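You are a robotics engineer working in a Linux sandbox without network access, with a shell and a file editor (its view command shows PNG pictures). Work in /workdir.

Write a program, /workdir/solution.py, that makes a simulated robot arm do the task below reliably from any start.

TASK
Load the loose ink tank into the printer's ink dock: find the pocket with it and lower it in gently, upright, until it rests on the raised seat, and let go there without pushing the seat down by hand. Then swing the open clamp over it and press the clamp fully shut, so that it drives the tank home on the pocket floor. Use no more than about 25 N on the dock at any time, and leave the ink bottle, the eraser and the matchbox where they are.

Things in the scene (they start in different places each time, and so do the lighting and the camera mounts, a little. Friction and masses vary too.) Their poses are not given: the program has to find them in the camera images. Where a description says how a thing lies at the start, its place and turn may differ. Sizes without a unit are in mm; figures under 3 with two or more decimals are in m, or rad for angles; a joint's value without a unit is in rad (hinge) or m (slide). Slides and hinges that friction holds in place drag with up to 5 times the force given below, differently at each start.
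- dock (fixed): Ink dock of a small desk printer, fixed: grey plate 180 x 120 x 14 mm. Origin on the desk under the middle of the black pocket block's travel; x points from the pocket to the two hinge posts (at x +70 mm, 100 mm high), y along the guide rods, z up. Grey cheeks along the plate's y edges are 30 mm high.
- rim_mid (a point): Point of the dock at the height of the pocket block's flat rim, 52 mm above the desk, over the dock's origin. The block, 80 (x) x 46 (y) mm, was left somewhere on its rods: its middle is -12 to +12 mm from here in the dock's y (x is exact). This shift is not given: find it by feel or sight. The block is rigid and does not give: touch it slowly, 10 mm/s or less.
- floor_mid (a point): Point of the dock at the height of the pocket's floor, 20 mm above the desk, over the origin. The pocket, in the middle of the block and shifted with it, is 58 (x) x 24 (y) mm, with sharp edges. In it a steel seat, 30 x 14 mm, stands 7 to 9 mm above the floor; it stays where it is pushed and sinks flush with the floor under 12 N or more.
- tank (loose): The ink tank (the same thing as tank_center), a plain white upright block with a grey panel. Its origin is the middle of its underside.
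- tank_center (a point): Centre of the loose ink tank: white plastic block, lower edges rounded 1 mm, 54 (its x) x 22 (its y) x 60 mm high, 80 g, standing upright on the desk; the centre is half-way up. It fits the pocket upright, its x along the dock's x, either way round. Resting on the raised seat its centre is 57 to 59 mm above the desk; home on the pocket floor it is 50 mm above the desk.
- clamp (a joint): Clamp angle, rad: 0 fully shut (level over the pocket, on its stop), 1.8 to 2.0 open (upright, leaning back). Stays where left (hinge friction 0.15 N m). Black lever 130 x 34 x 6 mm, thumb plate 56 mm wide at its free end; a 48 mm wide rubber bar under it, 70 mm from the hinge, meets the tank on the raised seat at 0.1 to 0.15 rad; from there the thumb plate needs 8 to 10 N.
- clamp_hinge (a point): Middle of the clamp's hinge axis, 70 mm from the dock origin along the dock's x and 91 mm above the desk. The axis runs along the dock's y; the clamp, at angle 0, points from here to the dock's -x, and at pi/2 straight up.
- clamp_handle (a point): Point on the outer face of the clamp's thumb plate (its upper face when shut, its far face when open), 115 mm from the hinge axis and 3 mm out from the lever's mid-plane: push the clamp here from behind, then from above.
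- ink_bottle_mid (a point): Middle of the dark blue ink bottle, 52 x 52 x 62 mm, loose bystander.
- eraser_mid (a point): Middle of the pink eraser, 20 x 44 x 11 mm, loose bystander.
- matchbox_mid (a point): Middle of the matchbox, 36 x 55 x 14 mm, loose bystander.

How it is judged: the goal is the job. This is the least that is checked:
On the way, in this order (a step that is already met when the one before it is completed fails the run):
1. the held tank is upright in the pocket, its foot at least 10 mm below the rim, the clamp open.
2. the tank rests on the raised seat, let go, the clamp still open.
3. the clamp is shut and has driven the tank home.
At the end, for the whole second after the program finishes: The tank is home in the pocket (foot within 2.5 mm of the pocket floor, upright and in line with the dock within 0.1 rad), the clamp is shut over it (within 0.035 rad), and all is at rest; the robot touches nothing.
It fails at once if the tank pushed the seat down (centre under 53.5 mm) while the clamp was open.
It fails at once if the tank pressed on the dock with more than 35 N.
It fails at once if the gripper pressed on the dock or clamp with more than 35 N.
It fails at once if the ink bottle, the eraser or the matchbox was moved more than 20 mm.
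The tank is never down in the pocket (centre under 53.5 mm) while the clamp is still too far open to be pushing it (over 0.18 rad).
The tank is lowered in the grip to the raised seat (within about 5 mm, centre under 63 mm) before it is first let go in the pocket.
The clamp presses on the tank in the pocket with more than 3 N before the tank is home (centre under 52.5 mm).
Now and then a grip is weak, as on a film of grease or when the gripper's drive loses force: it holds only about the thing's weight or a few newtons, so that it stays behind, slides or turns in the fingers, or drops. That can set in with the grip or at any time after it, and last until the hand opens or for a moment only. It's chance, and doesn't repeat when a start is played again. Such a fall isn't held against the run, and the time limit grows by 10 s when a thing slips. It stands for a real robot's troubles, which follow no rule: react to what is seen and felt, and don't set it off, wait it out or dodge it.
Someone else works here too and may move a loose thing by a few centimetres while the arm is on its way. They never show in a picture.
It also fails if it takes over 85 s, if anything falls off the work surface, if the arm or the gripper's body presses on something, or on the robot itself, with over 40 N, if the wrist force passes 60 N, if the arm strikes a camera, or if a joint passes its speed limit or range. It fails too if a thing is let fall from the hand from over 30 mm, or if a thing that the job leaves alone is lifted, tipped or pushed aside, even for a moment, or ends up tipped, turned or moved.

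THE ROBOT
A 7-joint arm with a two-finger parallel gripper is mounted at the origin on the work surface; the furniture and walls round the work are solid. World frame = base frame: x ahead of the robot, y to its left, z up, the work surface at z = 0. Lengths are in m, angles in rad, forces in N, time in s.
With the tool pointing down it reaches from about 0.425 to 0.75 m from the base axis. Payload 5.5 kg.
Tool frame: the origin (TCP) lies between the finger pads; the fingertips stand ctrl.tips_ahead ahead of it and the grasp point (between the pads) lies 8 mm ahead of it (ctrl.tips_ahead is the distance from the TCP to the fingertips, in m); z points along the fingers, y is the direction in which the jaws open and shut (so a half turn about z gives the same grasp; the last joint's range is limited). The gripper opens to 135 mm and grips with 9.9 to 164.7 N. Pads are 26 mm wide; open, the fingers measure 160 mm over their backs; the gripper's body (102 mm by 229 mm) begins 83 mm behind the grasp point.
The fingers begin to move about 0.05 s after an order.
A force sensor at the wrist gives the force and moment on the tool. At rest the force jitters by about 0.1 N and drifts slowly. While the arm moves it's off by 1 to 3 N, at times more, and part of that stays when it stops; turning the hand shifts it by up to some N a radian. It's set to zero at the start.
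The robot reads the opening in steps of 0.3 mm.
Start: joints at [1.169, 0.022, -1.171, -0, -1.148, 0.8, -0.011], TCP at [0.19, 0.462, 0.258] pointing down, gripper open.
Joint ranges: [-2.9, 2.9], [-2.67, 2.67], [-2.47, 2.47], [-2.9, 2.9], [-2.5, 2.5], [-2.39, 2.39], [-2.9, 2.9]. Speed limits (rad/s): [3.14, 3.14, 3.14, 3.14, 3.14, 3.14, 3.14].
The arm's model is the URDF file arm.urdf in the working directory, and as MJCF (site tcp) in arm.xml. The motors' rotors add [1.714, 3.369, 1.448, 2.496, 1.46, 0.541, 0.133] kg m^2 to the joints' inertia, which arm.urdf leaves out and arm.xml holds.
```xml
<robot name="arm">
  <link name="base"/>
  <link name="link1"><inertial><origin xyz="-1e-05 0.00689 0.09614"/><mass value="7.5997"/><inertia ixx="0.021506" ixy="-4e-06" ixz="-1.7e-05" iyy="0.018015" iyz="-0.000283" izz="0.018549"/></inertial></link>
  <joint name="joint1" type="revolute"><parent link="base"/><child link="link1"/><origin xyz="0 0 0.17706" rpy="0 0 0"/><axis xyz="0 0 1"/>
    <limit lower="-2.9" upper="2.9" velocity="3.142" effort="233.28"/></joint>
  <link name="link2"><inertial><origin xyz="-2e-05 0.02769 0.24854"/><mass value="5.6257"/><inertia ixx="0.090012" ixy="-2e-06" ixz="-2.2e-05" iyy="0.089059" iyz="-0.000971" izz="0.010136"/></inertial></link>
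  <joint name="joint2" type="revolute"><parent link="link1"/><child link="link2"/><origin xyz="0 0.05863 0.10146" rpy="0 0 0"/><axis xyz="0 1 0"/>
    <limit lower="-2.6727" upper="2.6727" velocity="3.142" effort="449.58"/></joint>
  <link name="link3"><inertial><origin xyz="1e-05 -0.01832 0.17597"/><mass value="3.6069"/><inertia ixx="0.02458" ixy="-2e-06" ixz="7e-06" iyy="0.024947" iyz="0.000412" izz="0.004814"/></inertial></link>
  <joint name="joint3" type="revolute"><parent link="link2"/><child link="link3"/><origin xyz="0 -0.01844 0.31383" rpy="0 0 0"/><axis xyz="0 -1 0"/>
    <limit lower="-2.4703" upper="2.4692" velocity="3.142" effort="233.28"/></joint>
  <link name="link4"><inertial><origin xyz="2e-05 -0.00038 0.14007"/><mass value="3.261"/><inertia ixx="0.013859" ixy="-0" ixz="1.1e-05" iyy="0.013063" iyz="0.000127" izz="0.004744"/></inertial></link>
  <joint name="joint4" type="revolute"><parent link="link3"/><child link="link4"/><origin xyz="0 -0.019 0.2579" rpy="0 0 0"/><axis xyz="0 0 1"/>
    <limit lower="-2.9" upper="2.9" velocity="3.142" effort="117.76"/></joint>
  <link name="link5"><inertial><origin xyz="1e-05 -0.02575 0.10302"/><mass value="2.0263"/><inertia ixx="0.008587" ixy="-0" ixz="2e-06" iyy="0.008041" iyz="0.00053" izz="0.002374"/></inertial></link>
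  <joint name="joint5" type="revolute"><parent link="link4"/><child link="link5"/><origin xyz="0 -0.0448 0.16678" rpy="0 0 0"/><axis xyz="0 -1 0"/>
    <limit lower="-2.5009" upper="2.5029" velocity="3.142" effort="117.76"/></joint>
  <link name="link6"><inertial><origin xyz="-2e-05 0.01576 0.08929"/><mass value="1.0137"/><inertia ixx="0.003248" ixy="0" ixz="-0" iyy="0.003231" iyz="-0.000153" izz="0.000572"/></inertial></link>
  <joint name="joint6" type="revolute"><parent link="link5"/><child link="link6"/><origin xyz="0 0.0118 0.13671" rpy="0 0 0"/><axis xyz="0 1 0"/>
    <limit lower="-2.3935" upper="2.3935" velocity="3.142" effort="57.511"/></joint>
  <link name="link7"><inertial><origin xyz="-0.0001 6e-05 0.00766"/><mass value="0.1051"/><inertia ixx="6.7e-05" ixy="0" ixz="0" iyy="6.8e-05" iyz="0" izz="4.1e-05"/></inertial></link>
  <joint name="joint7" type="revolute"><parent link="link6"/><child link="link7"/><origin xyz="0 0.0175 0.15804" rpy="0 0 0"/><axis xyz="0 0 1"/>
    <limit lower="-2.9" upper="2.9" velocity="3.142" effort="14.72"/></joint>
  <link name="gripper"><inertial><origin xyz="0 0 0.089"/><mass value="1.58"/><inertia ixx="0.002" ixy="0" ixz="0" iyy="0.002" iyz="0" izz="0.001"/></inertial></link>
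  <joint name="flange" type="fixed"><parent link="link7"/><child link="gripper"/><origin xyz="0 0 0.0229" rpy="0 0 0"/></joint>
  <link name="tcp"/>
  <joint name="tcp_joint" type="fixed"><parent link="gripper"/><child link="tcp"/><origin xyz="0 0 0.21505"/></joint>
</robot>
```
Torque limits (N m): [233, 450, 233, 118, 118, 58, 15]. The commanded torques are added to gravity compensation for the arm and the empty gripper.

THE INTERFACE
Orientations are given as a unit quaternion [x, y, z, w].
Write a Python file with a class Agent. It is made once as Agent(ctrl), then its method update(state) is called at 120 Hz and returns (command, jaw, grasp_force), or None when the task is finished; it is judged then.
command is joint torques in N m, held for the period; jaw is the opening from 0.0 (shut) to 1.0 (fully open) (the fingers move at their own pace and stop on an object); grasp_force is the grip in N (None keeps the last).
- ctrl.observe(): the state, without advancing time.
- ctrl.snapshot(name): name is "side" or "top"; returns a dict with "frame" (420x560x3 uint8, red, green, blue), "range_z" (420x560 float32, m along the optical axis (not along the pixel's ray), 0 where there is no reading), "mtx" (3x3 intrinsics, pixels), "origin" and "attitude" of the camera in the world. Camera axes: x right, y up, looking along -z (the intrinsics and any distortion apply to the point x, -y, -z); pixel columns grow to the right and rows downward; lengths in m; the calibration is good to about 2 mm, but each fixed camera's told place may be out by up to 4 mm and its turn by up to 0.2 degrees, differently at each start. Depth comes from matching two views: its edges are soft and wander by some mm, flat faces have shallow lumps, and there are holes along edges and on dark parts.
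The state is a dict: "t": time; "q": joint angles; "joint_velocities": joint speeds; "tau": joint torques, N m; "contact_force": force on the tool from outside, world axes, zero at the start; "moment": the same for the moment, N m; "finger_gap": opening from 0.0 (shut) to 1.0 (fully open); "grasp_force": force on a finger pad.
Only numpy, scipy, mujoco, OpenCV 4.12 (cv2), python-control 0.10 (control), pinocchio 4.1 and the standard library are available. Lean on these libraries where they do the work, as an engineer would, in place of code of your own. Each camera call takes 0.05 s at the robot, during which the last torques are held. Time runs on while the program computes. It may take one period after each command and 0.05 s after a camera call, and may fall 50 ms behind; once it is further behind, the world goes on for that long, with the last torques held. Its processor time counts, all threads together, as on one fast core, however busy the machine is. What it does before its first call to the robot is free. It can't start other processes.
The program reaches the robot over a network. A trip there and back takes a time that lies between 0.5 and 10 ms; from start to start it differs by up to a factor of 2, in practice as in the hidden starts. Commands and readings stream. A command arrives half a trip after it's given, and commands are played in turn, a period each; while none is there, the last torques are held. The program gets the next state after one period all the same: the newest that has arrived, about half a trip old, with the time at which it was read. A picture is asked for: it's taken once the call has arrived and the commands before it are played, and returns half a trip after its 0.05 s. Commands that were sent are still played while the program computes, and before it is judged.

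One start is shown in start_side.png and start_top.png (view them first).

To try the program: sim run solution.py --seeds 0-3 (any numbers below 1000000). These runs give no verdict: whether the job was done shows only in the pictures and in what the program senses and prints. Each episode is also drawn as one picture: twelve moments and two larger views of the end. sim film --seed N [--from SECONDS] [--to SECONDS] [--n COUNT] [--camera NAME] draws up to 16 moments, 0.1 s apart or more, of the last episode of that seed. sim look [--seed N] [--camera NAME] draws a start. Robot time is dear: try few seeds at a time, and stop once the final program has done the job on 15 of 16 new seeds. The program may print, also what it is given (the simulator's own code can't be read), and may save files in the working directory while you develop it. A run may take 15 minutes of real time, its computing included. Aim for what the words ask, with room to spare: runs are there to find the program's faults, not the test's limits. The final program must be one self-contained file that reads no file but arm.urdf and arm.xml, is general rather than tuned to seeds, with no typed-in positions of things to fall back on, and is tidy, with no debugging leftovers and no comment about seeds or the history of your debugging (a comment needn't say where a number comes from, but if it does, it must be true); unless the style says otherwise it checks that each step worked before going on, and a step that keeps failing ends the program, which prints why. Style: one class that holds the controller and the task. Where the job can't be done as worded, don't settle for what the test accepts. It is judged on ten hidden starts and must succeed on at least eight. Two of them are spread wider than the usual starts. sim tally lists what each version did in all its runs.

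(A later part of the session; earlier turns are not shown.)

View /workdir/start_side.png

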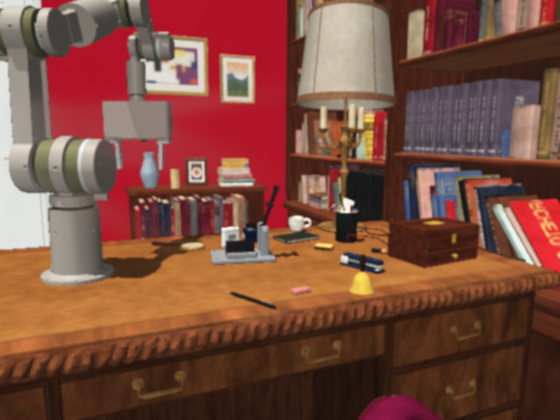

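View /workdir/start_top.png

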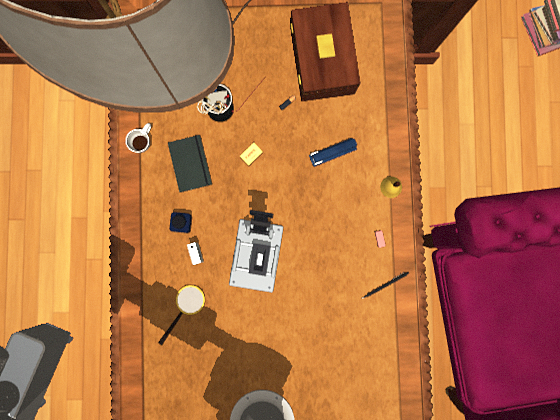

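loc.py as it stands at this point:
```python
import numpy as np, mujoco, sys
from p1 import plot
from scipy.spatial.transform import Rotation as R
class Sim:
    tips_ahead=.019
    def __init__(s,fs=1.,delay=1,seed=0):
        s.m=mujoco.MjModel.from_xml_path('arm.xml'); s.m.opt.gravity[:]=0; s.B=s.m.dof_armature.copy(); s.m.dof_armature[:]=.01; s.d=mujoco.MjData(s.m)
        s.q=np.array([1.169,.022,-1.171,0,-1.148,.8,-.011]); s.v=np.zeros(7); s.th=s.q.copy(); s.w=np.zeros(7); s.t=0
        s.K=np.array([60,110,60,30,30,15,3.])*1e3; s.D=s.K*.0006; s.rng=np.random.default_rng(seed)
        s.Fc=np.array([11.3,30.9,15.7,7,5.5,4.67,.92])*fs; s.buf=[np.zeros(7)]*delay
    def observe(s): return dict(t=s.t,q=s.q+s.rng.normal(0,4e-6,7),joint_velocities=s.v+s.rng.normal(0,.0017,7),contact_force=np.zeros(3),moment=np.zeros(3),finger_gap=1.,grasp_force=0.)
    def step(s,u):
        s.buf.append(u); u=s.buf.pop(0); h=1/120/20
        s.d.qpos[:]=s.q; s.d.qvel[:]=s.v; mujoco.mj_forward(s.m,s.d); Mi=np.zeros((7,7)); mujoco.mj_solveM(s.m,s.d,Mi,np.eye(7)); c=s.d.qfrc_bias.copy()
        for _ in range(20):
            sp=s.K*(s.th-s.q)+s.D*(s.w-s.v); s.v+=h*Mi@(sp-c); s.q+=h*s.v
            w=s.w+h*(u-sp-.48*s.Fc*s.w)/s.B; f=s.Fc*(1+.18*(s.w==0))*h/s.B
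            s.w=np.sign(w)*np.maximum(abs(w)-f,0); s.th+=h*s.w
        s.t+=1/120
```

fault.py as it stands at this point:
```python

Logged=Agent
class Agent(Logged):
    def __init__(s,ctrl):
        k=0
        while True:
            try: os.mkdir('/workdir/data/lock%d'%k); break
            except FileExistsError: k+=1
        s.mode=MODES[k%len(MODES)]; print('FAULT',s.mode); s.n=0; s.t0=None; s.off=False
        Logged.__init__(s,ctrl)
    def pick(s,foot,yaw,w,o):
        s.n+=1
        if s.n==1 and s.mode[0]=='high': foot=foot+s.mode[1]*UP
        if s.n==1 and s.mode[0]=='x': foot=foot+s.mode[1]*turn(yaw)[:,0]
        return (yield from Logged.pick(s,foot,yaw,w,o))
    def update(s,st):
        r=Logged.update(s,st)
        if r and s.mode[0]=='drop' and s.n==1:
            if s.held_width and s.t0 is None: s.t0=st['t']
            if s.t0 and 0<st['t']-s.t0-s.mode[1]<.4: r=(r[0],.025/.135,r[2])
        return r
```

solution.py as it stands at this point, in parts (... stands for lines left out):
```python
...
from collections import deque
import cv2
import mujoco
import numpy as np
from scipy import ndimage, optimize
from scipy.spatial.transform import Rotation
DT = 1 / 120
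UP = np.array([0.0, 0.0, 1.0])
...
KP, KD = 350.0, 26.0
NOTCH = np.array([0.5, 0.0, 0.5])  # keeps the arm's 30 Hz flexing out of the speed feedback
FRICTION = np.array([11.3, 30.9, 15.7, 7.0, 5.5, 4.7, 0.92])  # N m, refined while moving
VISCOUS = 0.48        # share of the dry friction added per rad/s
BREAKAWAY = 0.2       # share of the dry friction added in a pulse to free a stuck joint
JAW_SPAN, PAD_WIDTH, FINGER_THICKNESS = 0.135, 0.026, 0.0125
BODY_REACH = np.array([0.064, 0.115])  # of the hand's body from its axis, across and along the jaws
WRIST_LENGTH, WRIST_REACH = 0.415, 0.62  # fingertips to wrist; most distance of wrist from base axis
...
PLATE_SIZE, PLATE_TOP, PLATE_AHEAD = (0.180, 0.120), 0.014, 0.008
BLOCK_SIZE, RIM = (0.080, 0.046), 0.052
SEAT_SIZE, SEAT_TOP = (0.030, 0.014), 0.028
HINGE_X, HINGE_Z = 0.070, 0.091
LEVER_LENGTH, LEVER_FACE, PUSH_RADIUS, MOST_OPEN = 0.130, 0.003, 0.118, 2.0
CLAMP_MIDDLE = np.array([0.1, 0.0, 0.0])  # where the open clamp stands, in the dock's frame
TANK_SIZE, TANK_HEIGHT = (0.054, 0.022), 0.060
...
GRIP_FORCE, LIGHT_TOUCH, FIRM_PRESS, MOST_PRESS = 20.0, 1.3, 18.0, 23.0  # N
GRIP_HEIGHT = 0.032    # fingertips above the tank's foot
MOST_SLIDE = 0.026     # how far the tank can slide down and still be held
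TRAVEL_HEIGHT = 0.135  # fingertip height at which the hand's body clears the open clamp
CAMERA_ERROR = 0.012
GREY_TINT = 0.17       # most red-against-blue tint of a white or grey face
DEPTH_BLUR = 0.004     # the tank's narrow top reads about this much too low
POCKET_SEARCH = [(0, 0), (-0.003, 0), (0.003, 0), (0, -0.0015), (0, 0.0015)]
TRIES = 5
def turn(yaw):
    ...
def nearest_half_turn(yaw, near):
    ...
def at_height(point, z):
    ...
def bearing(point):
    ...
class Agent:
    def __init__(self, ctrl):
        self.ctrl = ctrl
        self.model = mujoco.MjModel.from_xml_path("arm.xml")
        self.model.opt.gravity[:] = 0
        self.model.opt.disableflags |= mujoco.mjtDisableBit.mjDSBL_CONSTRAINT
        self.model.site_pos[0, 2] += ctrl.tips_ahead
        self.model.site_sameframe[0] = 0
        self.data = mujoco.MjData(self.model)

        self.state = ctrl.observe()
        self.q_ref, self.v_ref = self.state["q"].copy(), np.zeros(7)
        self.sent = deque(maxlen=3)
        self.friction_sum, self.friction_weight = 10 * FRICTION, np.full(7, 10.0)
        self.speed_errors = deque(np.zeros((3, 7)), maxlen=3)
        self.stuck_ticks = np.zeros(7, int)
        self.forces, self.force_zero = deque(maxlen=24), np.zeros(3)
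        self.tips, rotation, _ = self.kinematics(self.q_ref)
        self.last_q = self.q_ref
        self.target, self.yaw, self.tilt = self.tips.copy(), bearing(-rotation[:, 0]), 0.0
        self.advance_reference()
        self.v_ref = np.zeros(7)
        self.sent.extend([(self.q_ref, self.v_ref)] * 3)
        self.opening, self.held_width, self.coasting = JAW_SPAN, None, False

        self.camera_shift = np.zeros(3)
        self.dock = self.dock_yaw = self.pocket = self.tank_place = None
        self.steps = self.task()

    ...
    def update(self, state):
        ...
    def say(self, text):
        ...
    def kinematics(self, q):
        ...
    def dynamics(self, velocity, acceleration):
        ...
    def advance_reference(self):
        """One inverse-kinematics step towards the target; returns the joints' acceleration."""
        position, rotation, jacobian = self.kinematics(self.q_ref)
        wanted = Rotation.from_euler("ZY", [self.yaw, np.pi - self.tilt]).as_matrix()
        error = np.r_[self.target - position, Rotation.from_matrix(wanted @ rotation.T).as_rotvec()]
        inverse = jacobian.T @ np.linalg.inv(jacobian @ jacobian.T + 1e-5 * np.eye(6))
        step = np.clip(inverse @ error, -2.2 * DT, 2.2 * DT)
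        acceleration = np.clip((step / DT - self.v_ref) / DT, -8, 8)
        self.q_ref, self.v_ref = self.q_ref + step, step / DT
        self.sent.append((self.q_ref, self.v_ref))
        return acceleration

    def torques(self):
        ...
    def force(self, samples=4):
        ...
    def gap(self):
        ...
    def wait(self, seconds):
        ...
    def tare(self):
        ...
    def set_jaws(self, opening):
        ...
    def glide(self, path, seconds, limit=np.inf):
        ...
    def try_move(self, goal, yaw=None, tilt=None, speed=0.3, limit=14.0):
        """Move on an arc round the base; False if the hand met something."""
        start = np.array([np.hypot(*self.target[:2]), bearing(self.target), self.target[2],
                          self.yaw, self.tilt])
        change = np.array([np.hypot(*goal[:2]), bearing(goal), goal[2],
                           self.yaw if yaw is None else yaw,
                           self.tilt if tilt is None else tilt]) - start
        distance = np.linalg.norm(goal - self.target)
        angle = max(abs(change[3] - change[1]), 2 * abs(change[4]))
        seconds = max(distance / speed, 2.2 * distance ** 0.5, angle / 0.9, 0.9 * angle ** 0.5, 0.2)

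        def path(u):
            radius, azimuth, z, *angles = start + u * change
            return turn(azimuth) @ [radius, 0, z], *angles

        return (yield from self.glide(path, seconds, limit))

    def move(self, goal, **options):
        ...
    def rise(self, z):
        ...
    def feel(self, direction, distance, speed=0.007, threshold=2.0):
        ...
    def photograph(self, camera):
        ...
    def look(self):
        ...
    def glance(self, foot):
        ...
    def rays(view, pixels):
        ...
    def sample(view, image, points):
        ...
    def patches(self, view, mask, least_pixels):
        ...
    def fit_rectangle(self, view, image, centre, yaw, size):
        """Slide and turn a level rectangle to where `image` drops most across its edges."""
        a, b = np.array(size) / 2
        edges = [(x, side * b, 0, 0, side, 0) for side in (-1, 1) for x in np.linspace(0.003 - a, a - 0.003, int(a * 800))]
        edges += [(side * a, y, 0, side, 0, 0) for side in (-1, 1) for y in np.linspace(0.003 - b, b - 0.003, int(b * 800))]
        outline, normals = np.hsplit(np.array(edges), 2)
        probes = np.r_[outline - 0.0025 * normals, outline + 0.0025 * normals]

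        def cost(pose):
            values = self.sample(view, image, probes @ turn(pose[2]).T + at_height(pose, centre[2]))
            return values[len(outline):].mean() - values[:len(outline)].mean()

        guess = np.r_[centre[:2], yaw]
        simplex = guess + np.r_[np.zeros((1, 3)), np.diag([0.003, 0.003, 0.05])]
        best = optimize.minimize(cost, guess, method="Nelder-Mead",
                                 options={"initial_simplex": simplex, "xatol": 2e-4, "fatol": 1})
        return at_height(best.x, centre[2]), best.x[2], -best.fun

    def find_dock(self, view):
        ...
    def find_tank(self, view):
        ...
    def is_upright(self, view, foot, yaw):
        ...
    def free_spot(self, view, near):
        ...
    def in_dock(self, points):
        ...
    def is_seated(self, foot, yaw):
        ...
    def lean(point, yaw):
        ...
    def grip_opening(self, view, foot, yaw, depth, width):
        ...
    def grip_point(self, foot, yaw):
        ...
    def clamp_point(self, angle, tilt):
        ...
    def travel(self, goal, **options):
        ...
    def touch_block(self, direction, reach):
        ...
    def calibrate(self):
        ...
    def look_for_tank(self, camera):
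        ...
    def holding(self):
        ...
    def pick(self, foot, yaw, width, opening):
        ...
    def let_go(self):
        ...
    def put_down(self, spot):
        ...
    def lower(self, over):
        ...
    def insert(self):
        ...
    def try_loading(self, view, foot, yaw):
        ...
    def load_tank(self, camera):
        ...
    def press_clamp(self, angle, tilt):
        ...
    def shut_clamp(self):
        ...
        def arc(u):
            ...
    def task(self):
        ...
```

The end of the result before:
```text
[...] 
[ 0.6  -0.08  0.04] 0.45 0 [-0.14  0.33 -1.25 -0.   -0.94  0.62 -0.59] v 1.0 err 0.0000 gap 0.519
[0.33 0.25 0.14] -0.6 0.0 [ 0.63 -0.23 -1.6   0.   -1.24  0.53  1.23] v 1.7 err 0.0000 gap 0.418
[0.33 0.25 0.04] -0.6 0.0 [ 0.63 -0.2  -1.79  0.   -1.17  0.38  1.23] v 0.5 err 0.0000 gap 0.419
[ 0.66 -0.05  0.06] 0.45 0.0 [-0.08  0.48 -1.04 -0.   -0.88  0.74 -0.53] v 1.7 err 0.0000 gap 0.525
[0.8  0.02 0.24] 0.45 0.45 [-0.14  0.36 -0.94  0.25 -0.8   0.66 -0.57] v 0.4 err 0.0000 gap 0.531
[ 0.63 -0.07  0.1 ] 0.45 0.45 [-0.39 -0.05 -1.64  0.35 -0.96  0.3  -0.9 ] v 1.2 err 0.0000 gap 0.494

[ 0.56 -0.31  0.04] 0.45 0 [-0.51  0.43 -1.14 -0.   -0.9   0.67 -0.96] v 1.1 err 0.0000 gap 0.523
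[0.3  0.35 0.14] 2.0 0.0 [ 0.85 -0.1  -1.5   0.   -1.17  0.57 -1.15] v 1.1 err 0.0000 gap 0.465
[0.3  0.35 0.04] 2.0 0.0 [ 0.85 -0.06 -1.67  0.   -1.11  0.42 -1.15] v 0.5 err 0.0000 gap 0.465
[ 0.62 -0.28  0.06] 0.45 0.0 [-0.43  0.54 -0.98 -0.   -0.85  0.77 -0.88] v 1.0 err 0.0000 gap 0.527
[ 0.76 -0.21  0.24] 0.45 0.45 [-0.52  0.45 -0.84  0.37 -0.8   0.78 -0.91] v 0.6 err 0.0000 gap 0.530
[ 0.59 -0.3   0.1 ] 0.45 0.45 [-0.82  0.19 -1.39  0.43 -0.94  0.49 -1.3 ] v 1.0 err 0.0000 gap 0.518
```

```bash
cd /workdir; python - <<'E'
s=open('solution.py').read()
def rep(a,b):
    global s
    assert s.count(a)==1,(a,s.count(a)); s=s.replace(a,b)
rep('''        step = np.clip(inverse @ error, -2.2 * DT, 2.2 * DT)
''','''        step = inverse @ error
        # While moving, the spare degree of freedom shares the arm's bend as in the start posture.
        relax = self.posture - self.q_ref
        step += 2 * np.linalg.norm(step) * (relax - inverse @ jacobian @ relax)
        step = np.clip(step, -2.4 * DT, 2.4 * DT)
''')
rep("        self.sent = deque(maxlen=3)\n","        self.posture = self.q_ref.copy()\n        self.sent = deque(maxlen=3)\n")
rep("angle / 0.9, 0.9 * angle ** 0.5","angle / 0.75, 0.9 * angle ** 0.5")
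open('solution.py','w').write(s)
E
cat > ik.py <<'E'
import numpy as np, solution as so
from loc import Sim
def reach(A,p,yaw,tilt):
    g=A.try_move(np.array(p,float),yaw=yaw,tilt=tilt); A.forces.append(np.zeros(3)); vm=0;em=0
    for _ in g: A.advance_reference(); vm=max(vm,abs(A.v_ref).max()); em=max(em,np.linalg.norm(A.kinematics(A.q_ref)[0]-A.target))
    X=A.data.xpos; up=np.linspace(X[2],X[3],20); hand=np.linspace(X[6],p,20)
    print(np.round(p,2),yaw,round(tilt,2),A.q_ref.round(2),'v %.1f err %.4f gap %.3f'%(vm,em,np.linalg.norm(up[:,None]-hand,axis=2).min()))
for d,dy,t,ty in (((.39,-.1),.45,(.68,.3),-.5),((.40,0),-.45,(.7,.2),1.1),((.66,-.05),.45,(.33,.25),-.6)):
    A=so.Agent(Sim()); A.dock=np.r_[d,0]; A.dock_yaw=dy; t=np.r_[t,0]; l=A.lean(t,ty); print()
    reach(A,A.dock+so.turn(dy)@[-.065,0,.044],dy,0); reach(A,t+[0,0,.135],ty,l); reach(A,t+[0,0,.035],ty,l); reach(A,A.dock+[0,0,.06],dy,l)
    l=A.lean(A.clamp_point(2.08,0),dy); reach(A,so.at_height(A.clamp_point(2.08,l),.241),dy,l); reach(A,A.clamp_point(0,l),dy,l)
E
python ik.py; cat solution.py; awk 'length>120' solution.py | wc -l
```

```text

[ 0.33 -0.13  0.04] 0.45 0 [-0.39 -0.39 -1.92 -0.   -1.24  0.37 -0.84] v 1.4 err 0.0000 gap 0.361
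[0.68 0.3  0.14] -0.5 0.45 [ 0.69  0.43 -1.08 -0.42 -0.87  0.6   1.2 ] v 1.9 err 0.0000 gap 0.527
[0.68 0.3  0.04] -0.5 0.45 [ 0.69  0.48 -1.21 -0.43 -0.84  0.46  1.28] v 0.4 err 0.0000 gap 0.530
[ 0.39 -0.1   0.06] 0.45 0.45 [-0.87 -0.71 -2.2   0.44 -1.16  0.37 -1.32] v 2.4 err 0.0001 gap 0.301
[ 0.52 -0.04  0.24] 0.45 0.0 [-0.08  0.09 -1.11 -0.   -1.09  0.85 -0.53] v 1.7 err 0.0000 gap 0.501
[ 0.36 -0.12  0.09] 0.45 0.0 [-0.33 -0.34 -1.78 -0.   -1.25  0.46 -0.78] v 1.2 err 0.0000 gap 0.381

[0.34 0.03 0.04] -0.45 0 [ 0.07 -0.43 -1.95 -0.   -1.26  0.36  0.52] v 1.2 err 0.0000 gap 0.348
[0.7  0.2  0.14] 1.1 0.45 [-0.01  0.32 -1.19  0.4  -0.86  0.58 -1.13] v 2.0 err 0.0000 gap 0.525
[0.7  0.2  0.04] 1.1 0.45 [-0.01  0.38 -1.32  0.42 -0.81  0.45 -1.21] v 0.4 err 0.0000 gap 0.529
[0.4  0.   0.06] -0.45 0.45 [ 0.48 -0.81 -2.26 -0.36 -1.28  0.14  0.93] v 2.4 err 0.0000 gap 0.312
[ 0.53 -0.06  0.24] -0.45 0.0 [-0.13  0.13 -1.07 -0.   -1.09  0.86  0.32] v 1.8 err 0.0000 gap 0.501
[0.37 0.02 0.09] -0.45 0.0 [ 0.03 -0.36 -1.79 -0.   -1.26  0.45  0.48] v 1.3 err 0.0000 gap 0.374

[ 0.6  -0.08  0.04] 0.45 0 [-0.14  0.33 -1.25 -0.   -0.95  0.61 -0.59] v 1.0 err 0.0000 gap 0.519
[0.33 0.25 0.14] -0.6 0.0 [ 0.63 -0.24 -1.61  0.   -1.22  0.55  1.23] v 1.4 err 0.0000 gap 0.418
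[0.33 0.25 0.04] -0.6 0.0 [ 0.63 -0.2  -1.8   0.   -1.15  0.4   1.23] v 0.5 err 0.0000 gap 0.419
[ 0.66 -0.05  0.06] 0.45 0.0 [-0.08  0.48 -1.04 -0.   -0.88  0.73 -0.53] v 1.4 err 0.0000 gap 0.525
[0.8  0.02 0.24] 0.45 0.45 [-0.14  0.36 -0.94  0.25 -0.81  0.66 -0.57] v 0.4 err 0.0000 gap 0.530
[ 0.63 -0.07  0.1 ] 0.45 0.45 [-0.39 -0.06 -1.65  0.35 -0.94  0.32 -0.9 ] v 1.2 err 0.0000 gap 0.495
"""Load the ink tank into the printer's dock and shut the clamp over it.

The top camera finds the dock and the tank. The bare fingers then touch the pocket block, which
measures the camera's error. The tank is picked up, lowered by feel onto the seat and let go, and
the shut fingers swing the clamp over and press it home. The task is a generator that advances one
control period per `yield`. Hand positions are those of the point between the fingertips.
"""
from collections import deque

import cv2
import mujoco
import numpy as np
from scipy import ndimage, optimize
from scipy.spatial.transform import Rotation

DT = 1 / 120
UP = np.array([0.0, 0.0, 1.0])

# Arm and hand.
KP, KD = 350.0, 26.0
NOTCH = np.array([0.5, 0.0, 0.5])  # keeps the arm's 30 Hz flexing out of the speed feedback
FRICTION = np.array([11.3, 30.9, 15.7, 7.0, 5.5, 4.7, 0.92])  # N m, refined while moving
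VISCOUS = 0.48        # share of the dry friction added per rad/s
BREAKAWAY = 0.2       # share of the dry friction added in a pulse to free a stuck joint
JAW_SPAN, PAD_WIDTH, FINGER_THICKNESS = 0.135, 0.026, 0.0125
BODY_REACH = np.array([0.064, 0.115])  # of the hand's body from its axis, across and along the jaws
WRIST_LENGTH, WRIST_REACH = 0.415, 0.62  # fingertips to wrist; most distance of wrist from base axis

# Dock and tank.
PLATE_SIZE, PLATE_TOP, PLATE_AHEAD = (0.180, 0.120), 0.014, 0.008
BLOCK_SIZE, RIM = (0.080, 0.046), 0.052
SEAT_SIZE, SEAT_TOP = (0.030, 0.014), 0.028
HINGE_X, HINGE_Z = 0.070, 0.091
LEVER_LENGTH, LEVER_FACE, PUSH_RADIUS, MOST_OPEN = 0.130, 0.003, 0.118, 2.0
CLAMP_MIDDLE = np.array([0.1, 0.0, 0.0])  # where the open clamp stands, in the dock's frame
TANK_SIZE, TANK_HEIGHT = (0.054, 0.022), 0.060

# Task.
GRIP_FORCE, LIGHT_TOUCH, FIRM_PRESS, MOST_PRESS = 20.0, 1.3, 18.0, 23.0  # N
GRIP_HEIGHT = 0.032    # fingertips above the tank's foot
MOST_SLIDE = 0.026     # how far the tank can slide down and still be held
TRAVEL_HEIGHT = 0.135  # fingertip height at which the hand's body clears the open clamp
CAMERA_ERROR = 0.012
GREY_TINT = 0.17       # most red-against-blue tint of a white or grey face
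DEPTH_BLUR = 0.004     # the tank's narrow top reads about this much too low
POCKET_SEARCH = [(0, 0), (-0.003, 0), (0.003, 0), (0, -0.0015), (0, 0.0015)]
TRIES = 5


def turn(yaw):
    """Rotation matrix about the vertical."""
    c, s = np.cos(yaw), np.sin(yaw)
    return np.array([[c, -s, 0.0], [s, c, 0.0], [0.0, 0.0, 1.0]])


def nearest_half_turn(yaw, near):
    """The direction of the same line as `yaw` that lies closest to `near`."""
    return near + (yaw - near + np.pi / 2) % np.pi - np.pi / 2


def at_height(point, z):
    return np.array([point[0], point[1], z])


def bearing(point):
    return np.arctan2(point[1], point[0])


class Agent:
    def __init__(self, ctrl):
        self.ctrl = ctrl
        self.model = mujoco.MjModel.from_xml_path("arm.xml")
        self.model.opt.gravity[:] = 0
        self.model.opt.disableflags |= mujoco.mjtDisableBit.mjDSBL_CONSTRAINT
        self.model.site_pos[0, 2] += ctrl.tips_ahead
        self.model.site_sameframe[0] = 0
        self.data = mujoco.MjData(self.model)

        self.state = ctrl.observe()
        self.q_ref, self.v_ref = self.state["q"].copy(), np.zeros(7)
        self.posture = self.q_ref.copy()
        self.sent = deque(maxlen=3)
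        self.friction_sum, self.friction_weight = 10 * FRICTION, np.full(7, 10.0)
        self.speed_errors = deque(np.zeros((3, 7)), maxlen=3)
        self.stuck_ticks = np.zeros(7, int)
        self.forces, self.force_zero = deque(maxlen=24), np.zeros(3)
        self.tips, rotation, _ = self.kinematics(self.q_ref)
        self.last_q = self.q_ref
        self.target, self.yaw, self.tilt = self.tips.copy(), bearing(-rotation[:, 0]), 0.0
        self.advance_reference()
        self.v_ref = np.zeros(7)
        self.sent.extend([(self.q_ref, self.v_ref)] * 3)
        self.opening, self.held_width, self.coasting = JAW_SPAN, None, False

        self.camera_shift = np.zeros(3)
        self.dock = self.dock_yaw = self.pocket = self.tank_place = None
        self.steps = self.task()

    # ------------------------------------------------------------------ control

    def update(self, state):
        self.last_q, self.state = self.state["q"], state
        self.tips = self.kinematics(state["q"])[0]
        self.forces.append(state["contact_force"])
        if self.holding():
            self.tank_place = self.tips
        try:
            next(self.steps)
        except StopIteration:
            return None
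        except RuntimeError as error:
            self.say(f"giving up: {error}")
            return None
        return self.torques(), self.opening / JAW_SPAN, GRIP_FORCE

    def say(self, text):
        print(f"{self.state['t']:5.1f} s  {text}")

    def kinematics(self, q):
        """Position, rotation and Jacobian of the fingertips."""
        self.data.qpos[:] = q
        mujoco.mj_kinematics(self.model, self.data)
        mujoco.mj_comPos(self.model, self.data)
        jacobian = np.zeros((6, 7))
        mujoco.mj_jacSite(self.model, self.data, jacobian[:3], jacobian[3:], 0)
        return self.data.site_xpos[0].copy(), self.data.site_xmat[0].reshape(3, 3).copy(), jacobian

    def dynamics(self, velocity, acceleration):
        self.data.qpos[:] = self.state["q"]
        self.data.qvel[:], self.data.qacc[:] = velocity, acceleration
        mujoco.mj_inverse(self.model, self.data)
        return self.data.qfrc_inverse.copy()

    def advance_reference(self):
        """One inverse-kinematics step towards the target; returns the joints' acceleration."""
        position, rotation, jacobian = self.kinematics(self.q_ref)
        wanted = Rotation.from_euler("ZY", [self.yaw, np.pi - self.tilt]).as_matrix()
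        error = np.r_[self.target - position, Rotation.from_matrix(wanted @ rotation.T).as_rotvec()]
        inverse = jacobian.T @ np.linalg.inv(jacobian @ jacobian.T + 1e-5 * np.eye(6))
        step = inverse @ error
        # While moving, the spare degree of freedom shares the arm's bend as in the start posture.
        relax = self.posture - self.q_ref
        step += 2 * np.linalg.norm(step) * (relax - inverse @ jacobian @ relax)
        step = np.clip(step, -2.4 * DT, 2.4 * DT)
        acceleration = np.clip((step / DT - self.v_ref) / DT, -8, 8)
        self.q_ref, self.v_ref = self.q_ref + step, step / DT
        self.sent.append((self.q_ref, self.v_ref))
        return acceleration

    def torques(self):
        """Computed-torque control with compensation of the joints' heavy dry friction."""
        acceleration = self.advance_reference()
        if self.coasting:
            return np.zeros(7)
        q, v = self.state["q"], self.state["joint_velocities"]
        q_due, v_due = self.sent[0]  # the reference that the delayed readings answer to
        error = q_due - q
        self.speed_errors.append(v_due - v)
        feedback = self.dynamics(0, KP * error + KD * NOTCH @ self.speed_errors)

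        driven = np.abs(self.v_ref) > 0.001
        way = np.where(driven, np.sign(self.v_ref), np.clip(error / 2.5e-4, -1, 1))
        lag = way * (error + 0.05 * self.v_ref)
        stuck = (np.abs(q - self.last_q) < 0.002 * DT) & (lag > 2.5e-4)
        self.stuck_ticks = np.where(stuck, self.stuck_ticks + 1, 0)
        pulse = BREAKAWAY * (self.stuck_ticks % 6 == 1)
        drag = way * (1 + pulse) + VISCOUS * self.v_ref
        torque = feedback + drag * self.friction_sum / self.friction_weight

        sliding = (np.abs(self.v_ref) > 0.04) & (way * v > 0.02)
        self.friction_sum += sliding * way * torque
        self.friction_weight += sliding * (1 + VISCOUS * np.abs(v))
        return torque + self.dynamics(self.v_ref, acceleration)

    # ------------------------------------------------------------------ motion and touch

    def force(self, samples=4):
        return np.mean(list(self.forces)[-samples:], axis=0) - self.force_zero

    def gap(self):
        return self.state["finger_gap"] * JAW_SPAN

    def wait(self, seconds):
        for _ in range(round(seconds / DT)):
            yield

    def tare(self):
        yield from self.wait(0.3)
        self.force_zero = np.mean(self.forces, axis=0)

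    def set_jaws(self, opening):
        """Order an opening and wait until the fingers have come to rest."""
        self.opening = opening
        yield from self.wait(0.1)
        for _ in range(20):
            before = self.gap()
            yield from self.wait(0.08)
            if abs(self.gap() - before) < 0.0005:
                return

    def glide(self, path, seconds, limit=np.inf):
        """Follow path(0..1) -> (position, yaw, tilt); False if a force over `limit` stopped it."""
        ticks = max(round(seconds / DT), 1)
        for u in np.arange(1, ticks + 1) / ticks:
            self.target, self.yaw, self.tilt = path(u ** 3 * (10 - 15 * u + 6 * u * u))
            yield
            if np.linalg.norm(self.force()) > limit:
                self.target = self.tips.copy()
                return False
        return True

    def try_move(self, goal, yaw=None, tilt=None, speed=0.3, limit=14.0):
        """Move on an arc round the base; False if the hand met something."""
        start = np.array([np.hypot(*self.target[:2]), bearing(self.target), self.target[2],
                          self.yaw, self.tilt])
        change = np.array([np.hypot(*goal[:2]), bearing(goal), goal[2],
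                           self.yaw if yaw is None else yaw,
                           self.tilt if tilt is None else tilt]) - start
        distance = np.linalg.norm(goal - self.target)
        angle = max(abs(change[3] - change[1]), 2 * abs(change[4]))
        seconds = max(distance / speed, 2.2 * distance ** 0.5, angle / 0.75, 0.9 * angle ** 0.5, 0.2)

        def path(u):
            radius, azimuth, z, *angles = start + u * change
            return turn(azimuth) @ [radius, 0, z], *angles

        return (yield from self.glide(path, seconds, limit))

    def move(self, goal, **options):
        if not (yield from self.try_move(goal, **options)):
            raise RuntimeError(f"the hand met an obstacle at {self.tips.round(3)}")

    def rise(self, z):
        """Go straight up, away from whatever the hand may be touching."""
        if self.target[2] < z:
            yield from self.move(at_height(self.target, z), limit=25.0)

    def feel(self, direction, distance, speed=0.007, threshold=2.0):
        """Creep along `direction`; returns where the hand met resistance, or None."""
        start, travelled = self.target.copy(), 0.0
        while travelled < distance and (self.held_width is None or self.holding()):
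            travelled += speed * DT
            self.target = start + travelled * direction
            yield
            resistance = max(-self.force(8) @ direction, -self.force() @ direction / 1.5)
            if resistance > threshold or np.linalg.norm(self.force()) > 10:
                contact = self.tips.copy()
                eased = start + (contact - start) @ direction * direction
                for point in np.linspace(self.target, eased, 8):
                    self.target = point
                    yield
                return contact
        return None

    # ------------------------------------------------------------------ vision

    def photograph(self, camera):
        """Take a picture and derive each pixel's tint and world point.

        Torques are held while pictures are taken and read, so the arm is left to its friction.
        """
        yield from self.wait(0.1)
        self.coasting = True
        yield
        view = self.ctrl.snapshot(camera)
        self.coasting = False
        view["rotation"] = Rotation.from_quat(view["attitude"]).as_matrix()
        red, _, blue = cv2.split(view["frame"].astype(np.float32))
        view["blue"], view["warmth"] = blue, (red - blue) / (red + blue + 20)
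        view["grey"] = np.abs(view["warmth"]) < GREY_TINT
        if camera == "top":
            view["origin"] = view["origin"] + self.camera_shift
        pixels = np.indices(blue.shape).transpose(1, 2, 0)
        view["points"] = view["origin"] + self.rays(view, pixels) * view["range_z"][..., None]
        return view

    def look(self):
        """A top picture, with each pixel's height above the desk as the picture shows it."""
        view = yield from self.photograph("top")
        points = view["points"]
        desk = points[(view["warmth"] > GREY_TINT) & (np.abs(points[..., 2]) < 0.02)][::15]
        plane = np.linalg.lstsq(np.c_[desk[:, :2], np.ones(len(desk))], desk[:, 2], rcond=None)[0]
        height = (points[..., 2] - points[..., :2] @ plane[:2] - plane[2]) * (view["range_z"] > 0)
        view["height"] = cv2.medianBlur(height.astype(np.float32), 3)
        return view

    def glance(self, foot):
        """Middle of what the side camera sees of a tank near `foot`; `foot` if it is hidden."""
        view = yield from self.photograph("side")
        points = view["points"][view["grey"] & (view["blue"] > 70)] - foot
        points = points[(np.hypot(*points[:, :2].T) < 0.065) & (points[:, 2] > 0.015) & (points[:, 2] < 0.05)]
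        return foot[:2] + (points[:, :2].mean(axis=0) if len(points) > 20 else 0)
< truncated lines 314-397 >
...:
                    continue
                centre, yaw, contrast = self.fit_rectangle(view, view["blue"], at_height(centre, top), yaw, TANK_SIZE)
                if contrast > best_contrast:
                    best, best_contrast = (centre - TANK_HEIGHT * UP, yaw), contrast
        return best

    def is_upright(self, view, foot, yaw):
        """Only the tank's top face has a dark dot."""
        strip = [(x, y, TANK_HEIGHT) for x in np.linspace(-0.021, 0.021, 43) for y in np.linspace(-0.004, 0.004, 9)]
        brightness = self.sample(view, view["blue"], foot + strip @ turn(yaw).T)
        return brightness.min() < 0.8 * np.median(brightness)

    def free_spot(self, view, near):
        """The bare bit of desk closest to `near` that leaves the hand room all round."""
        level = np.abs(cv2.blur(view["height"], (7, 7))) < 0.009
        tint = cv2.blur(view["warmth"], (3, 3))
        bare = level & (tint > 0.7 * np.median(tint[level]))
        room = cv2.distanceTransform(bare.astype(np.uint8), cv2.DIST_L2, 3) * view["origin"][2] / view["mtx"][0, 0]
        spots = np.array([turn(bearing(near) + angle) @ [radius, 0, 0]
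                          for radius in np.arange(0.44, 0.6, 0.02) for angle in np.arange(-0.8, 0.8, 0.04)])
        room = self.sample(view, room, spots)
        room[np.linalg.norm(self.in_dock(spots) - CLAMP_MIDDLE, axis=1) < 0.19] = 0
        if room.max() < 0.05:
            raise RuntimeError("there is no room on the desk to put the tank down")
        spots = spots[room >= min(room.max(), 0.07)]
        return spots[np.argmin(np.linalg.norm(spots - near, axis=1))]

    # ------------------------------------------------------------------ planning

    def in_dock(self, points):
        return (points - self.dock) @ turn(self.dock_yaw)

    def is_seated(self, foot, yaw):
        x, y, _ = (foot - self.pocket) @ turn(self.dock_yaw)
        return (abs(x) < 0.005 and abs(y) < 0.004 and abs(foot[2] - SEAT_TOP) < 0.005
                and abs(nearest_half_turn(yaw, self.dock_yaw) - self.dock_yaw) < 0.1)

    @staticmethod
    def lean(point, yaw):
        """The least tilt of the hand that keeps the bulky wrist in from the furniture."""
        tilts = np.linspace(0, 0.45, 16)
        wrists = point[:2] - WRIST_LENGTH * np.outer(np.sin(tilts), turn(yaw)[:2, 0])
        return tilts[np.argmin(np.maximum(np.linalg.norm(wrists, axis=1), WRIST_REACH))]

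    def grip_opening(self, view, foot, yaw, depth, width):
        """How far to open round a tank that is `width` across the jaws; None if the hand has no room."""
        clamp = np.array([(x, y, 0) for x in np.linspace(HINGE_X + 0.005, 0.127, 4) for y in (-0.028, 0, 0.028)])
        clamp = (clamp @ turn(self.dock_yaw).T + self.dock - foot) @ turn(yaw)
        if np.any(np.all(np.abs(clamp[:, :2]) < BODY_REACH + 0.008, axis=1)):
            return None
        clutter = (view["height"] > foot[2] + GRIP_HEIGHT - 0.006) & (view["height"] < 0.12)
        clutter &= view["warmth"] < GREY_TINT  # depth edges smear onto the wooden desk
        x, y, _ = np.abs((view["points"][clutter] - foot) @ turn(yaw)).T
        in_the_way = (x < PAD_WIDTH / 2 + 0.008) & ((y > width / 2 + 0.014) | (x > depth / 2 + 0.014))
        opening = 2 * (np.min(y[in_the_way], initial=1.0) - FINGER_THICKNESS - 0.008)
        return min(opening, width + 0.032) if opening > width + 0.007 else None

    def grip_point(self, foot, yaw):
        """Where the fingertips are when they hold a tank that stands at `foot`."""
        return foot + turn(yaw) @ (GRIP_HEIGHT * UP + np.sin(self.tilt) * np.array([0.011, 0, PAD_WIDTH / 2]))

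    def clamp_point(self, angle, tilt):
        """Where the shut fingers must be to bear on the back of the clamp at `angle`."""
        along = np.array([-np.cos(angle), 0, np.sin(angle)])
        out = np.array([np.sin(angle), 0, np.cos(angle)])
        corner = np.array([HINGE_X, 0, HINGE_Z]) + LEVER_FACE * out
        if angle > np.pi / 2 - tilt:  # the fingers' flank bears on the lever's end
            fingers = np.array([np.sin(tilt), 0, -np.cos(tilt)])
            corner += LEVER_LENGTH * along + (LEVER_LENGTH - PUSH_RADIUS) * fingers
        else:
            corner += PUSH_RADIUS * along
        across = np.array([np.cos(tilt), 0, np.sin(tilt)])
        return self.dock + turn(self.dock_yaw) @ (corner + PAD_WIDTH / 2 * across)

    # ------------------------------------------------------------------ task

    def travel(self, goal, **options):
        """Go to above `goal` at travel height, round the open clamp if it is in the way."""
        yield from self.rise(TRAVEL_HEIGHT)
        ends = self.in_dock(np.array([self.target, goal]))
        if np.linalg.norm((np.linspace(*ends, 30) - CLAMP_MIDDLE)[:, :2], axis=1).min() < 0.085:
            for x, y, _ in ends:
                if x > 0.02:
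                    yield from self.move(self.dock + turn(self.dock_yaw) @ [0, np.copysign(0.12, y), TRAVEL_HEIGHT])
        yield from self.move(at_height(goal, TRAVEL_HEIGHT), **options)

    def touch_block(self, direction, reach):
        """Feel for a face of the block; returns how far it lies beyond where it was seen."""
        yield from self.tare()
        contact = yield from self.feel(direction, 2 * CAMERA_ERROR)
        if contact is None:
            raise RuntimeError("the pocket block is not where it was seen")
        return (contact - self.pocket) @ direction - reach

    def calibrate(self):
        """Touch the pocket block's side and end, and correct the camera by what is felt."""
        ahead, left, _ = turn(self.dock_yaw).T
        astride = self.pocket - 0.022 * ahead + (RIM - 0.008) * UP  # well away from the clamp
        self.opening = BLOCK_SIZE[1] + 2 * CAMERA_ERROR
        yield from self.travel(astride, yaw=self.dock_yaw, speed=0.35)
        yield from self.move(at_height(astride, RIM + 0.008))
        yield from self.tare()
        if (yield from self.feel(-UP, 0.016, speed=0.01, threshold=4.0)) is not None:
            raise RuntimeError("the fingers do not fit round the pocket block")
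        sideways = yield from self.touch_block(left, (self.gap() - BLOCK_SIZE[1]) / 2)
        yield from self.move(astride + sideways * left)

        reach = -(BLOCK_SIZE[0] + PAD_WIDTH) / 2
        before = at_height(self.pocket, astride[2]) + sideways * left + (reach - CAMERA_ERROR) * ahead
        yield from self.move(before)
        yield from self.set_jaws(0.01)
        lengthways = yield from self.touch_block(ahead, reach)
        yield from self.move(before + lengthways * ahead)

        self.camera_shift = sideways * left + lengthways * ahead
        self.dock, self.pocket = self.dock + self.camera_shift, self.pocket + self.camera_shift
        self.say(f"block felt {lengthways * 1e3:+.1f}, {sideways * 1e3:+.1f} mm from where it was seen")

    def look_for_tank(self, camera):
        """Stand beside the tank's last known place, out of the camera's way: (view, foot, yaw)."""
        guess = self.tank_place
        radius = np.clip(np.hypot(*guess[:2]), 0.45, 0.58)
        side = np.copysign(1, bearing(guess) - bearing(camera))
        for distance in (0.22, 0.35, -0.35):
            azimuth = bearing(guess) + side * distance / radius
            yield from self.travel(turn(azimuth) @ [radius, 0, 0], yaw=bearing(guess), tilt=0.0)
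            view = yield from self.look()
            if tank := self.find_tank(view):
                self.tank_place = tank[0]
                return view, *tank
        raise RuntimeError("the tank is out of sight or has fallen over")

    def holding(self):
        return self.held_width is not None and abs(self.gap() - self.held_width) < 0.003

    def pick(self, foot, yaw, width, opening):
        """Grip the tank, `width` across the jaws, and lift it; False if it did not come along."""
        seen = yield from self.glance(foot)
        self.opening = opening
        yield from self.travel(foot, yaw=yaw, tilt=self.lean(foot, yaw))
        grip = self.grip_point(foot, yaw)
        yield from self.move(grip + (TANK_HEIGHT - GRIP_HEIGHT + 0.012) * UP)
        if np.linalg.norm((yield from self.glance(foot)) - seen) > 0.01:
            self.say("the tank has been moved")
            return False
        yield from self.tare()
        if not (yield from self.try_move(grip, speed=0.035, limit=5.0)):
            self.say("the fingers met something on the way down")
            return False
        yield from self.set_jaws(width + 0.006)
        yield from self.set_jaws(0.0)
        self.held_width = width
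        if self.holding():
            yield from self.rise(TRAVEL_HEIGHT)
        return self.holding()

    def let_go(self):
        if not self.holding():
            self.say("the tank is not in the grip")
        self.held_width = None
        yield from self.set_jaws(self.gap() + 0.014)

    def put_down(self, spot):
        """Stand the held tank on the desk, feeling for it in case the tank has slid in the grip."""
        yield from self.travel(spot, speed=0.2)
        yield from self.move(self.grip_point(spot, self.yaw) + MOST_SLIDE * UP)
        yield from self.tare()
        yield from self.feel(-UP, MOST_SLIDE + GRIP_HEIGHT - 0.008, speed=0.015, threshold=LIGHT_TOUCH)

    def lower(self, over):
        """Lower the held tank until it rests on something; returns the height its foot should have."""
        yield from self.tare()
        stages = [(RIM - 0.004, 0.01, LIGHT_TOUCH), (SEAT_TOP + 0.002, 0.01, 2.5), (SEAT_TOP - 0.003, 0.004, 2.5)]
        for foot, speed, threshold in stages:
            if (yield from self.feel(-UP, self.target[2] - over[2] - foot, speed, threshold)) is not None:
                break
        return self.tips[2] - over[2]

    def insert(self):
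        """Find the pocket with the held tank and lower it onto the seat; False if that fails."""
        centred = self.grip_point(self.pocket, self.dock_yaw)
        yield from self.travel(centred, yaw=self.dock_yaw, speed=0.2)
        clear = RIM + MOST_SLIDE
        for x, y in POCKET_SEARCH:
            over = centred + turn(self.dock_yaw) @ [x, y, 0]
            if not (self.holding() and (yield from self.try_move(over + clear * UP))):
                return False
            foot = yield from self.lower(over)
            if not self.holding():
                return False
            self.say(f"tank lowered to {foot * 1e3:.1f} mm above the desk")
            if foot < RIM - 0.005:
                return True
            if foot > RIM + 0.003:  # it hangs low or askew in the grip
                return False
            clear = foot + 0.002
            yield from self.move(over + clear * UP)
        return False

    def try_loading(self, view, foot, yaw):
        """Pick the tank up once; True if it was let go on the seat, else it is left where it can be."""
        length, width = TANK_SIZE
        broad = nearest_half_turn(yaw, bearing(foot))
        endwise = nearest_half_turn(yaw + np.pi / 2, bearing(foot))
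        lowered = False
        if opening := self.grip_opening(view, foot, broad, length, width):
            if (yield from self.pick(foot, broad, width, opening)):
                lowered = yield from self.insert()
        elif opening := self.grip_opening(view, foot, endwise, width, length):
            self.say("no room to grip the tank's broad faces; moving it into the open")
            yield from self.pick(foot, endwise, length, opening)
        else:
            raise RuntimeError("there is no room to grip the tank")
        if self.holding() and not lowered:
            yield from self.put_down(self.free_spot(view, self.tips))
        if self.held_width is not None:
            yield from self.let_go()
        return lowered

    def load_tank(self, camera):
        """Pick and insert until the camera confirms that the tank stands on the seat."""
        view, foot, yaw = yield from self.look_for_tank(camera)
        for _ in range(TRIES):
            lowered = yield from self.try_loading(view, foot, yaw)
            view, foot, yaw = yield from self.look_for_tank(camera)
            if lowered and self.is_seated(foot, yaw):
                self.say("the tank is seen standing in the pocket")
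                return
            if not self.is_upright(view, foot, yaw):
                raise RuntimeError("the tank has fallen over")
        raise RuntimeError(f"the tank is not on the seat after {TRIES} tries")

    def press_clamp(self, angle, tilt):
        """Press the clamp from `angle` onto its stop; True if it stays shut when released."""
        shut = self.clamp_point(0, tilt)[2]
        while angle > -0.06:
            angle -= (0.008 if angle > 0.02 else 0.004) / PUSH_RADIUS * DT
            self.target = self.clamp_point(angle, tilt)
            yield
            force = np.linalg.norm(self.force())
            if force > MOST_PRESS or (force > FIRM_PRESS and self.tips[2] < shut + 0.0005):
                break
        yield from self.rise(self.tips[2] + 0.004)
        yield from self.tare()
        contact = yield from self.feel(-UP, 0.007, speed=0.005)
        angle = np.nan if contact is None else (contact[2] - shut) / PUSH_RADIUS
        self.say(f"clamp pressed with {force:.0f} N; it rests at {angle:.3f} rad")
        return abs(angle) < 0.02

    def shut_clamp(self):
        """Swing the clamp over the tank from behind with the shut fingers and press it home."""
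        first, last = MOST_OPEN + 0.08, 0.22
        tilt = self.lean(self.clamp_point(first, 0), self.dock_yaw)
        behind, over = self.clamp_point(first, tilt), HINGE_Z + LEVER_LENGTH + 0.02
        self.opening = 0.0
        yield from self.rise(over)
        yield from self.move(at_height(behind, over), yaw=self.dock_yaw, tilt=tilt)
        yield from self.move(behind, speed=0.06)
        yield from self.tare()

        def arc(u):
            return self.clamp_point(first + u * (last - first), tilt), self.dock_yaw, tilt

        if not (yield from self.glide(arc, 4.5, limit=FIRM_PRESS)):
            raise RuntimeError("the clamp is blocked on its way over the tank")
        for _ in range(2):
            is_shut = yield from self.press_clamp(last, tilt)
            yield from self.move(self.clamp_point(last, tilt), limit=MOST_PRESS)
            if is_shut:
                return
        raise RuntimeError("the clamp does not stay shut")

    def task(self):
        for _ in range(TRIES):
            view = yield from self.look()
            if self.find_dock(view) and (tank := self.find_tank(view)):
                break
        else:
            raise RuntimeError("the dock and the tank are not both in view")
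        self.tank_place = tank[0]
        yield from self.calibrate()
        yield from self.load_tank(view["origin"])
        yield from self.shut_clamp()
        yield from self.wait(0.3)
        self.say("the tank is home and the clamp is shut")
2
```

```bash
cd /workdir; python - <<'E'
s=open('solution.py').read()
def rep(a,b):
    global s
    assert s.count(a)==1,(a,s.count(a)); s=s.replace(a,b)
rep('''    def grip_opening(self, view, foot, yaw, depth, width):
        """How far to open round a tank that is `width` across the jaws; None if the hand has no room."""
''','''    def grip_opening(self, view, foot, yaw, tilt, width):
        """How far to open round a tank that is `width` across the jaws; None if the hand has no room."""
''')
rep('''        clamp = (clamp @ turn(self.dock_yaw).T + self.dock - foot) @ turn(yaw)
        if np.any(np.all(np.abs(clamp[:, :2]) < BODY_REACH + 0.008, axis=1)):
            return None
''','''        x, y, _ = ((clamp @ turn(self.dock_yaw).T + self.dock - foot) @ turn(yaw)).T
        across, along = BODY_REACH + 0.006
        if np.any((x > -across - 0.15 * np.sin(tilt)) & (x < across) & (np.abs(y) < along)):
            return None
''')
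rep('''        in_the_way = (x <''','''        depth = sum(TANK_SIZE) - width
        in_the_way = (x <''')
rep('''    def grip_point(self''','''    def plan_grip(self, view, foot, yaw):
        """The first grip with room for the hand, by the broad faces if possible: (yaw, tilt, width, opening)."""
        broad = nearest_half_turn(yaw, bearing(foot))
        endwise = nearest_half_turn(yaw + np.pi / 2, bearing(foot))
        for grip in ((broad, self.lean(foot, broad), TANK_SIZE[1]),
                     (endwise, self.lean(foot, endwise), TANK_SIZE[0]),
                     (endwise, 0.0, TANK_SIZE[0])):
            if opening := self.grip_opening(view, foot, *grip):
                return *grip, opening
        raise RuntimeError("there is no room to grip the tank")

    def grip_point(self''')
a=s.index("        length, width = TANK_SIZE\n"); b=s.index("        if self.holding() and not lowered")
s=s[:a]+'''        yaw, tilt, width, opening = self.plan_grip(view, foot, yaw)
        lowered = False
        if (yield from self.pick(foot, yaw, tilt, width, opening)):
            if width == TANK_SIZE[1]:
                lowered = yield from self.insert()
            else:
                self.say("no room to grip the tank's broad faces; moving it into the open")
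'''+s[b:]
rep("True if it was let go on the seat, else it is left where it can be.","True if it was let go on the seat.")
rep("def pick(self, foot, yaw, width, opening)","def pick(self, foot, yaw, tilt, width, opening)")
rep("self.travel(foot, yaw=yaw, tilt=self.lean(foot, yaw))","self.travel(foot, yaw=yaw, tilt=tilt)")
rep('''        if np.linalg.norm((yield from self.glance(foot)) - seen) > 0.01:
            self.say("the tank has been moved")
            return False
''','''        # The side view is coarse, so it may not call off two picks in a row.
        moved = np.linalg.norm((yield from self.glance(foot)) - seen) > 0.01
        self.called_off = moved and not self.called_off
        if self.called_off:
            self.say("the tank seems to have been moved; looking again")
            return False
''')
rep("        self.steps = self.task()","        self.called_off = False\n        self.steps = self.task()")
rep('''        yield from self.rise(TRAVEL_HEIGHT)
        ends =''','''        height = TRAVEL_HEIGHT + 0.06 * max(self.tilt, options.get("tilt", 0))  # a tilted body hangs lower
        yield from self.rise(height)
        ends =''')
rep("[0, np.copysign(0.12, y), TRAVEL_HEIGHT])","[0, np.copysign(0.12, y), height])")
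rep("at_height(goal, TRAVEL_HEIGHT), **options","at_height(goal, height), **options")
rep('''            if self.find_dock(view) and (tank := self.find_tank(view)):
                break
        else:
            raise RuntimeError("the dock and the tank are not both in view")
        self.tank_place = tank[0]
''','''            if self.find_dock(view):
                break
        else:
            raise RuntimeError("the dock is not in view")
        tank = self.find_tank(view)
        self.tank_place = tank[0] if tank else self.dock
''')
rep('''        edges = [(x, side * b, 0, 0, side, 0) for side in (-1, 1) for x in np.linspace(0.003 - a, a - 0.003, int(a * 800))]
        edges += [(side * a, y, 0, side, 0, 0) for side in (-1, 1) for y in np.linspace(0.003 - b, b - 0.003, int(b * 800))]
''','''        xs, ys = (np.linspace(0.003 - half, half - 0.003, int(half * 800)) for half in (a, b))
        edges = [(x, side * b, 0, 0, side, 0) for side in (-1, 1) for x in xs]
        edges += [(side * a, y, 0, side, 0, 0) for side in (-1, 1) for y in ys]
''')
rep("def glide(self, path, seconds, limit=np.inf)","def glide(self, path, seconds, limit)")
rep('''        self.advance_reference()
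        self.v_ref = np.zeros(7)
''','''        self.advance_reference()  # start exactly upright, and at rest
        self.v_ref = np.zeros(7)
''')
open('solution.py','w').write(s)
E
sed -i 's/def pick(s,foot,yaw,w,o)/def pick(s,foot,yaw,*a)/; s/Logged.pick(s,foot,yaw,w,o)/Logged.pick(s,foot,yaw,*a)/' fault.py
python mkdev.py; sim run dev.py --seeds 300,9,125 | grep -v -e fric -e drawn
rm -rf data/lock*; python mkdev.py fault.py; echo "MODES=[('drop',.4),('drop',1.2),('drop',1.5),('drop',3)]" >> dev.py;  sim run dev.py --seeds 310-313 | grep -v -e fric
```

```text
seed 300: ran (47.69 s)
  peaks (forces smoothed over 0.04 s; joint_speed as a share of its limit): {'wrist_N': 17.71, 'joint_speed': 0.49}; upsets: ['tank was moved 15 mm at 14.0 s']
  printed:
    log r3225306982
     10.5 s  block felt +0.7, +0.9 mm from where it was seen
     15.4 s  the tank seems to have been moved; looking again
     30.6 s  tank lowered to 28.7 mm above the desk
     32.8 s  the tank is seen standing in the pocket
     45.7 s  clamp pressed with 18 N; it rests at -0.000 rad
     46.4 s  the tank is home and the clamp is shut
seed 9: ran (54.06 s)
  peaks (forces smoothed over 0.04 s; joint_speed as a share of its limit): {'wrist_N': 17.22, 'joint_speed': 0.46}; upsets: ['tank was moved 22 mm at 1.5 s']
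  printed:
    log r3227218119
      9.7 s  block felt -5.1, -0.5 mm from where it was seen
     18.0 s  no room to grip the tank's broad faces; moving it into the open
     36.8 s  tank lowered to 28.8 mm above the desk
     38.8 s  the tank is seen standing in the pocket
     52.1 s  clamp pressed with 18 N; it rests at -0.003 rad
     52.8 s  the tank is home and the clamp is shut
seed 125: ran (44.58 s)
  peaks (forces smoothed over 0.04 s; joint_speed as a share of its limit): {'wrist_N': 17.63, 'joint_speed': 0.47}; upsets: ['tank was moved 32 mm at 1.4 s']
  printed:
    log r3456341435
     11.4 s  block felt +3.2, +2.1 mm from where it was seen
     27.2 s  tank lowered to 28.5 mm above the desk
     29.4 s  the tank is seen standing in the pocket
     42.6 s  clamp pressed with 18 N; it rests at -0.002 rad
     43.3 s  the tank is home and the clamp is shut
3 run
seed 310: ran (48.63 s)
  peaks (forces smoothed over 0.04 s; joint_speed as a share of its limit): {'wrist_N': 17.95, 'joint_speed': 0.45}
  printed:
    FAULT ('drop', 0.4)
    log r3268239369
     10.4 s  block felt +0.5, -1.2 mm from where it was seen
     17.5 s  the tank is not in the grip
     31.3 s  tank lowered to 27.5 mm above the desk
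     33.4 s  the tank is seen standing in the pocket
     46.7 s  clamp pressed with 18 N; it rests at -0.004 rad
     47.3 s  the tank is home and the clamp is shut
seed 311: ran (12.61 s)
  peaks (forces smoothed over 0.04 s; joint_speed as a share of its limit): {'wrist_N': 4.02, 'joint_speed': 0.42}
  printed:
    FAULT ('drop', 3)
    log r3269920254
      9.2 s  block felt -6.3, -0.9 mm from where it was seen
     11.2 s  giving up: there is no room to grip the tank
seed 312: ran (49.74 s)
  peaks (forces smoothed over 0.04 s; joint_speed as a share of its limit): {'wrist_N': 18.65, 'joint_speed': 0.48}; upsets: ['tank was moved 31 mm at 1.1 s']
  printed:
    FAULT ('drop', 1.2)
    log r3268319377
     11.2 s  block felt +2.6, +3.1 mm from where it was seen
     19.4 s  the tank is not in the grip
     32.5 s  tank lowered to 27.6 mm above the desk
     34.6 s  the tank is seen standing in the pocket
     47.8 s  clamp pressed with 18 N; it rests at -0.000 rad
     48.4 s  the tank is home and the clamp is shut
seed 313: ran (51.51 s)
  peaks (forces smoothed over 0.04 s; joint_speed as a share of its limit): {'wrist_N': 17.73, 'joint_speed': 0.45}; upsets: ['tank was moved 16 mm at 1.1 s']
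  printed:
    FAULT ('drop', 1.5)
    log r3268389079
      9.0 s  block felt -2.2, -7.2 mm from where it was seen
     16.3 s  no room to grip the tank's broad faces; moving it into the open
     34.2 s  tank lowered to 27.6 mm above the desk
     36.3 s  the tank is seen standing in the pocket
     49.5 s  clamp pressed with 18 N; it rests at -0.002 rad
     50.2 s  the tank is home and the clamp is shut
seed 310 drawn, picture: /workdir/pics/film_94_310.png
seed 311 drawn, picture: /workdir/pics/film_94_311.png
seed 312 drawn, picture: /workdir/pics/film_94_312.png
seed 313 drawn, picture: /workdir/pics/film_94_313.png
4 run
```

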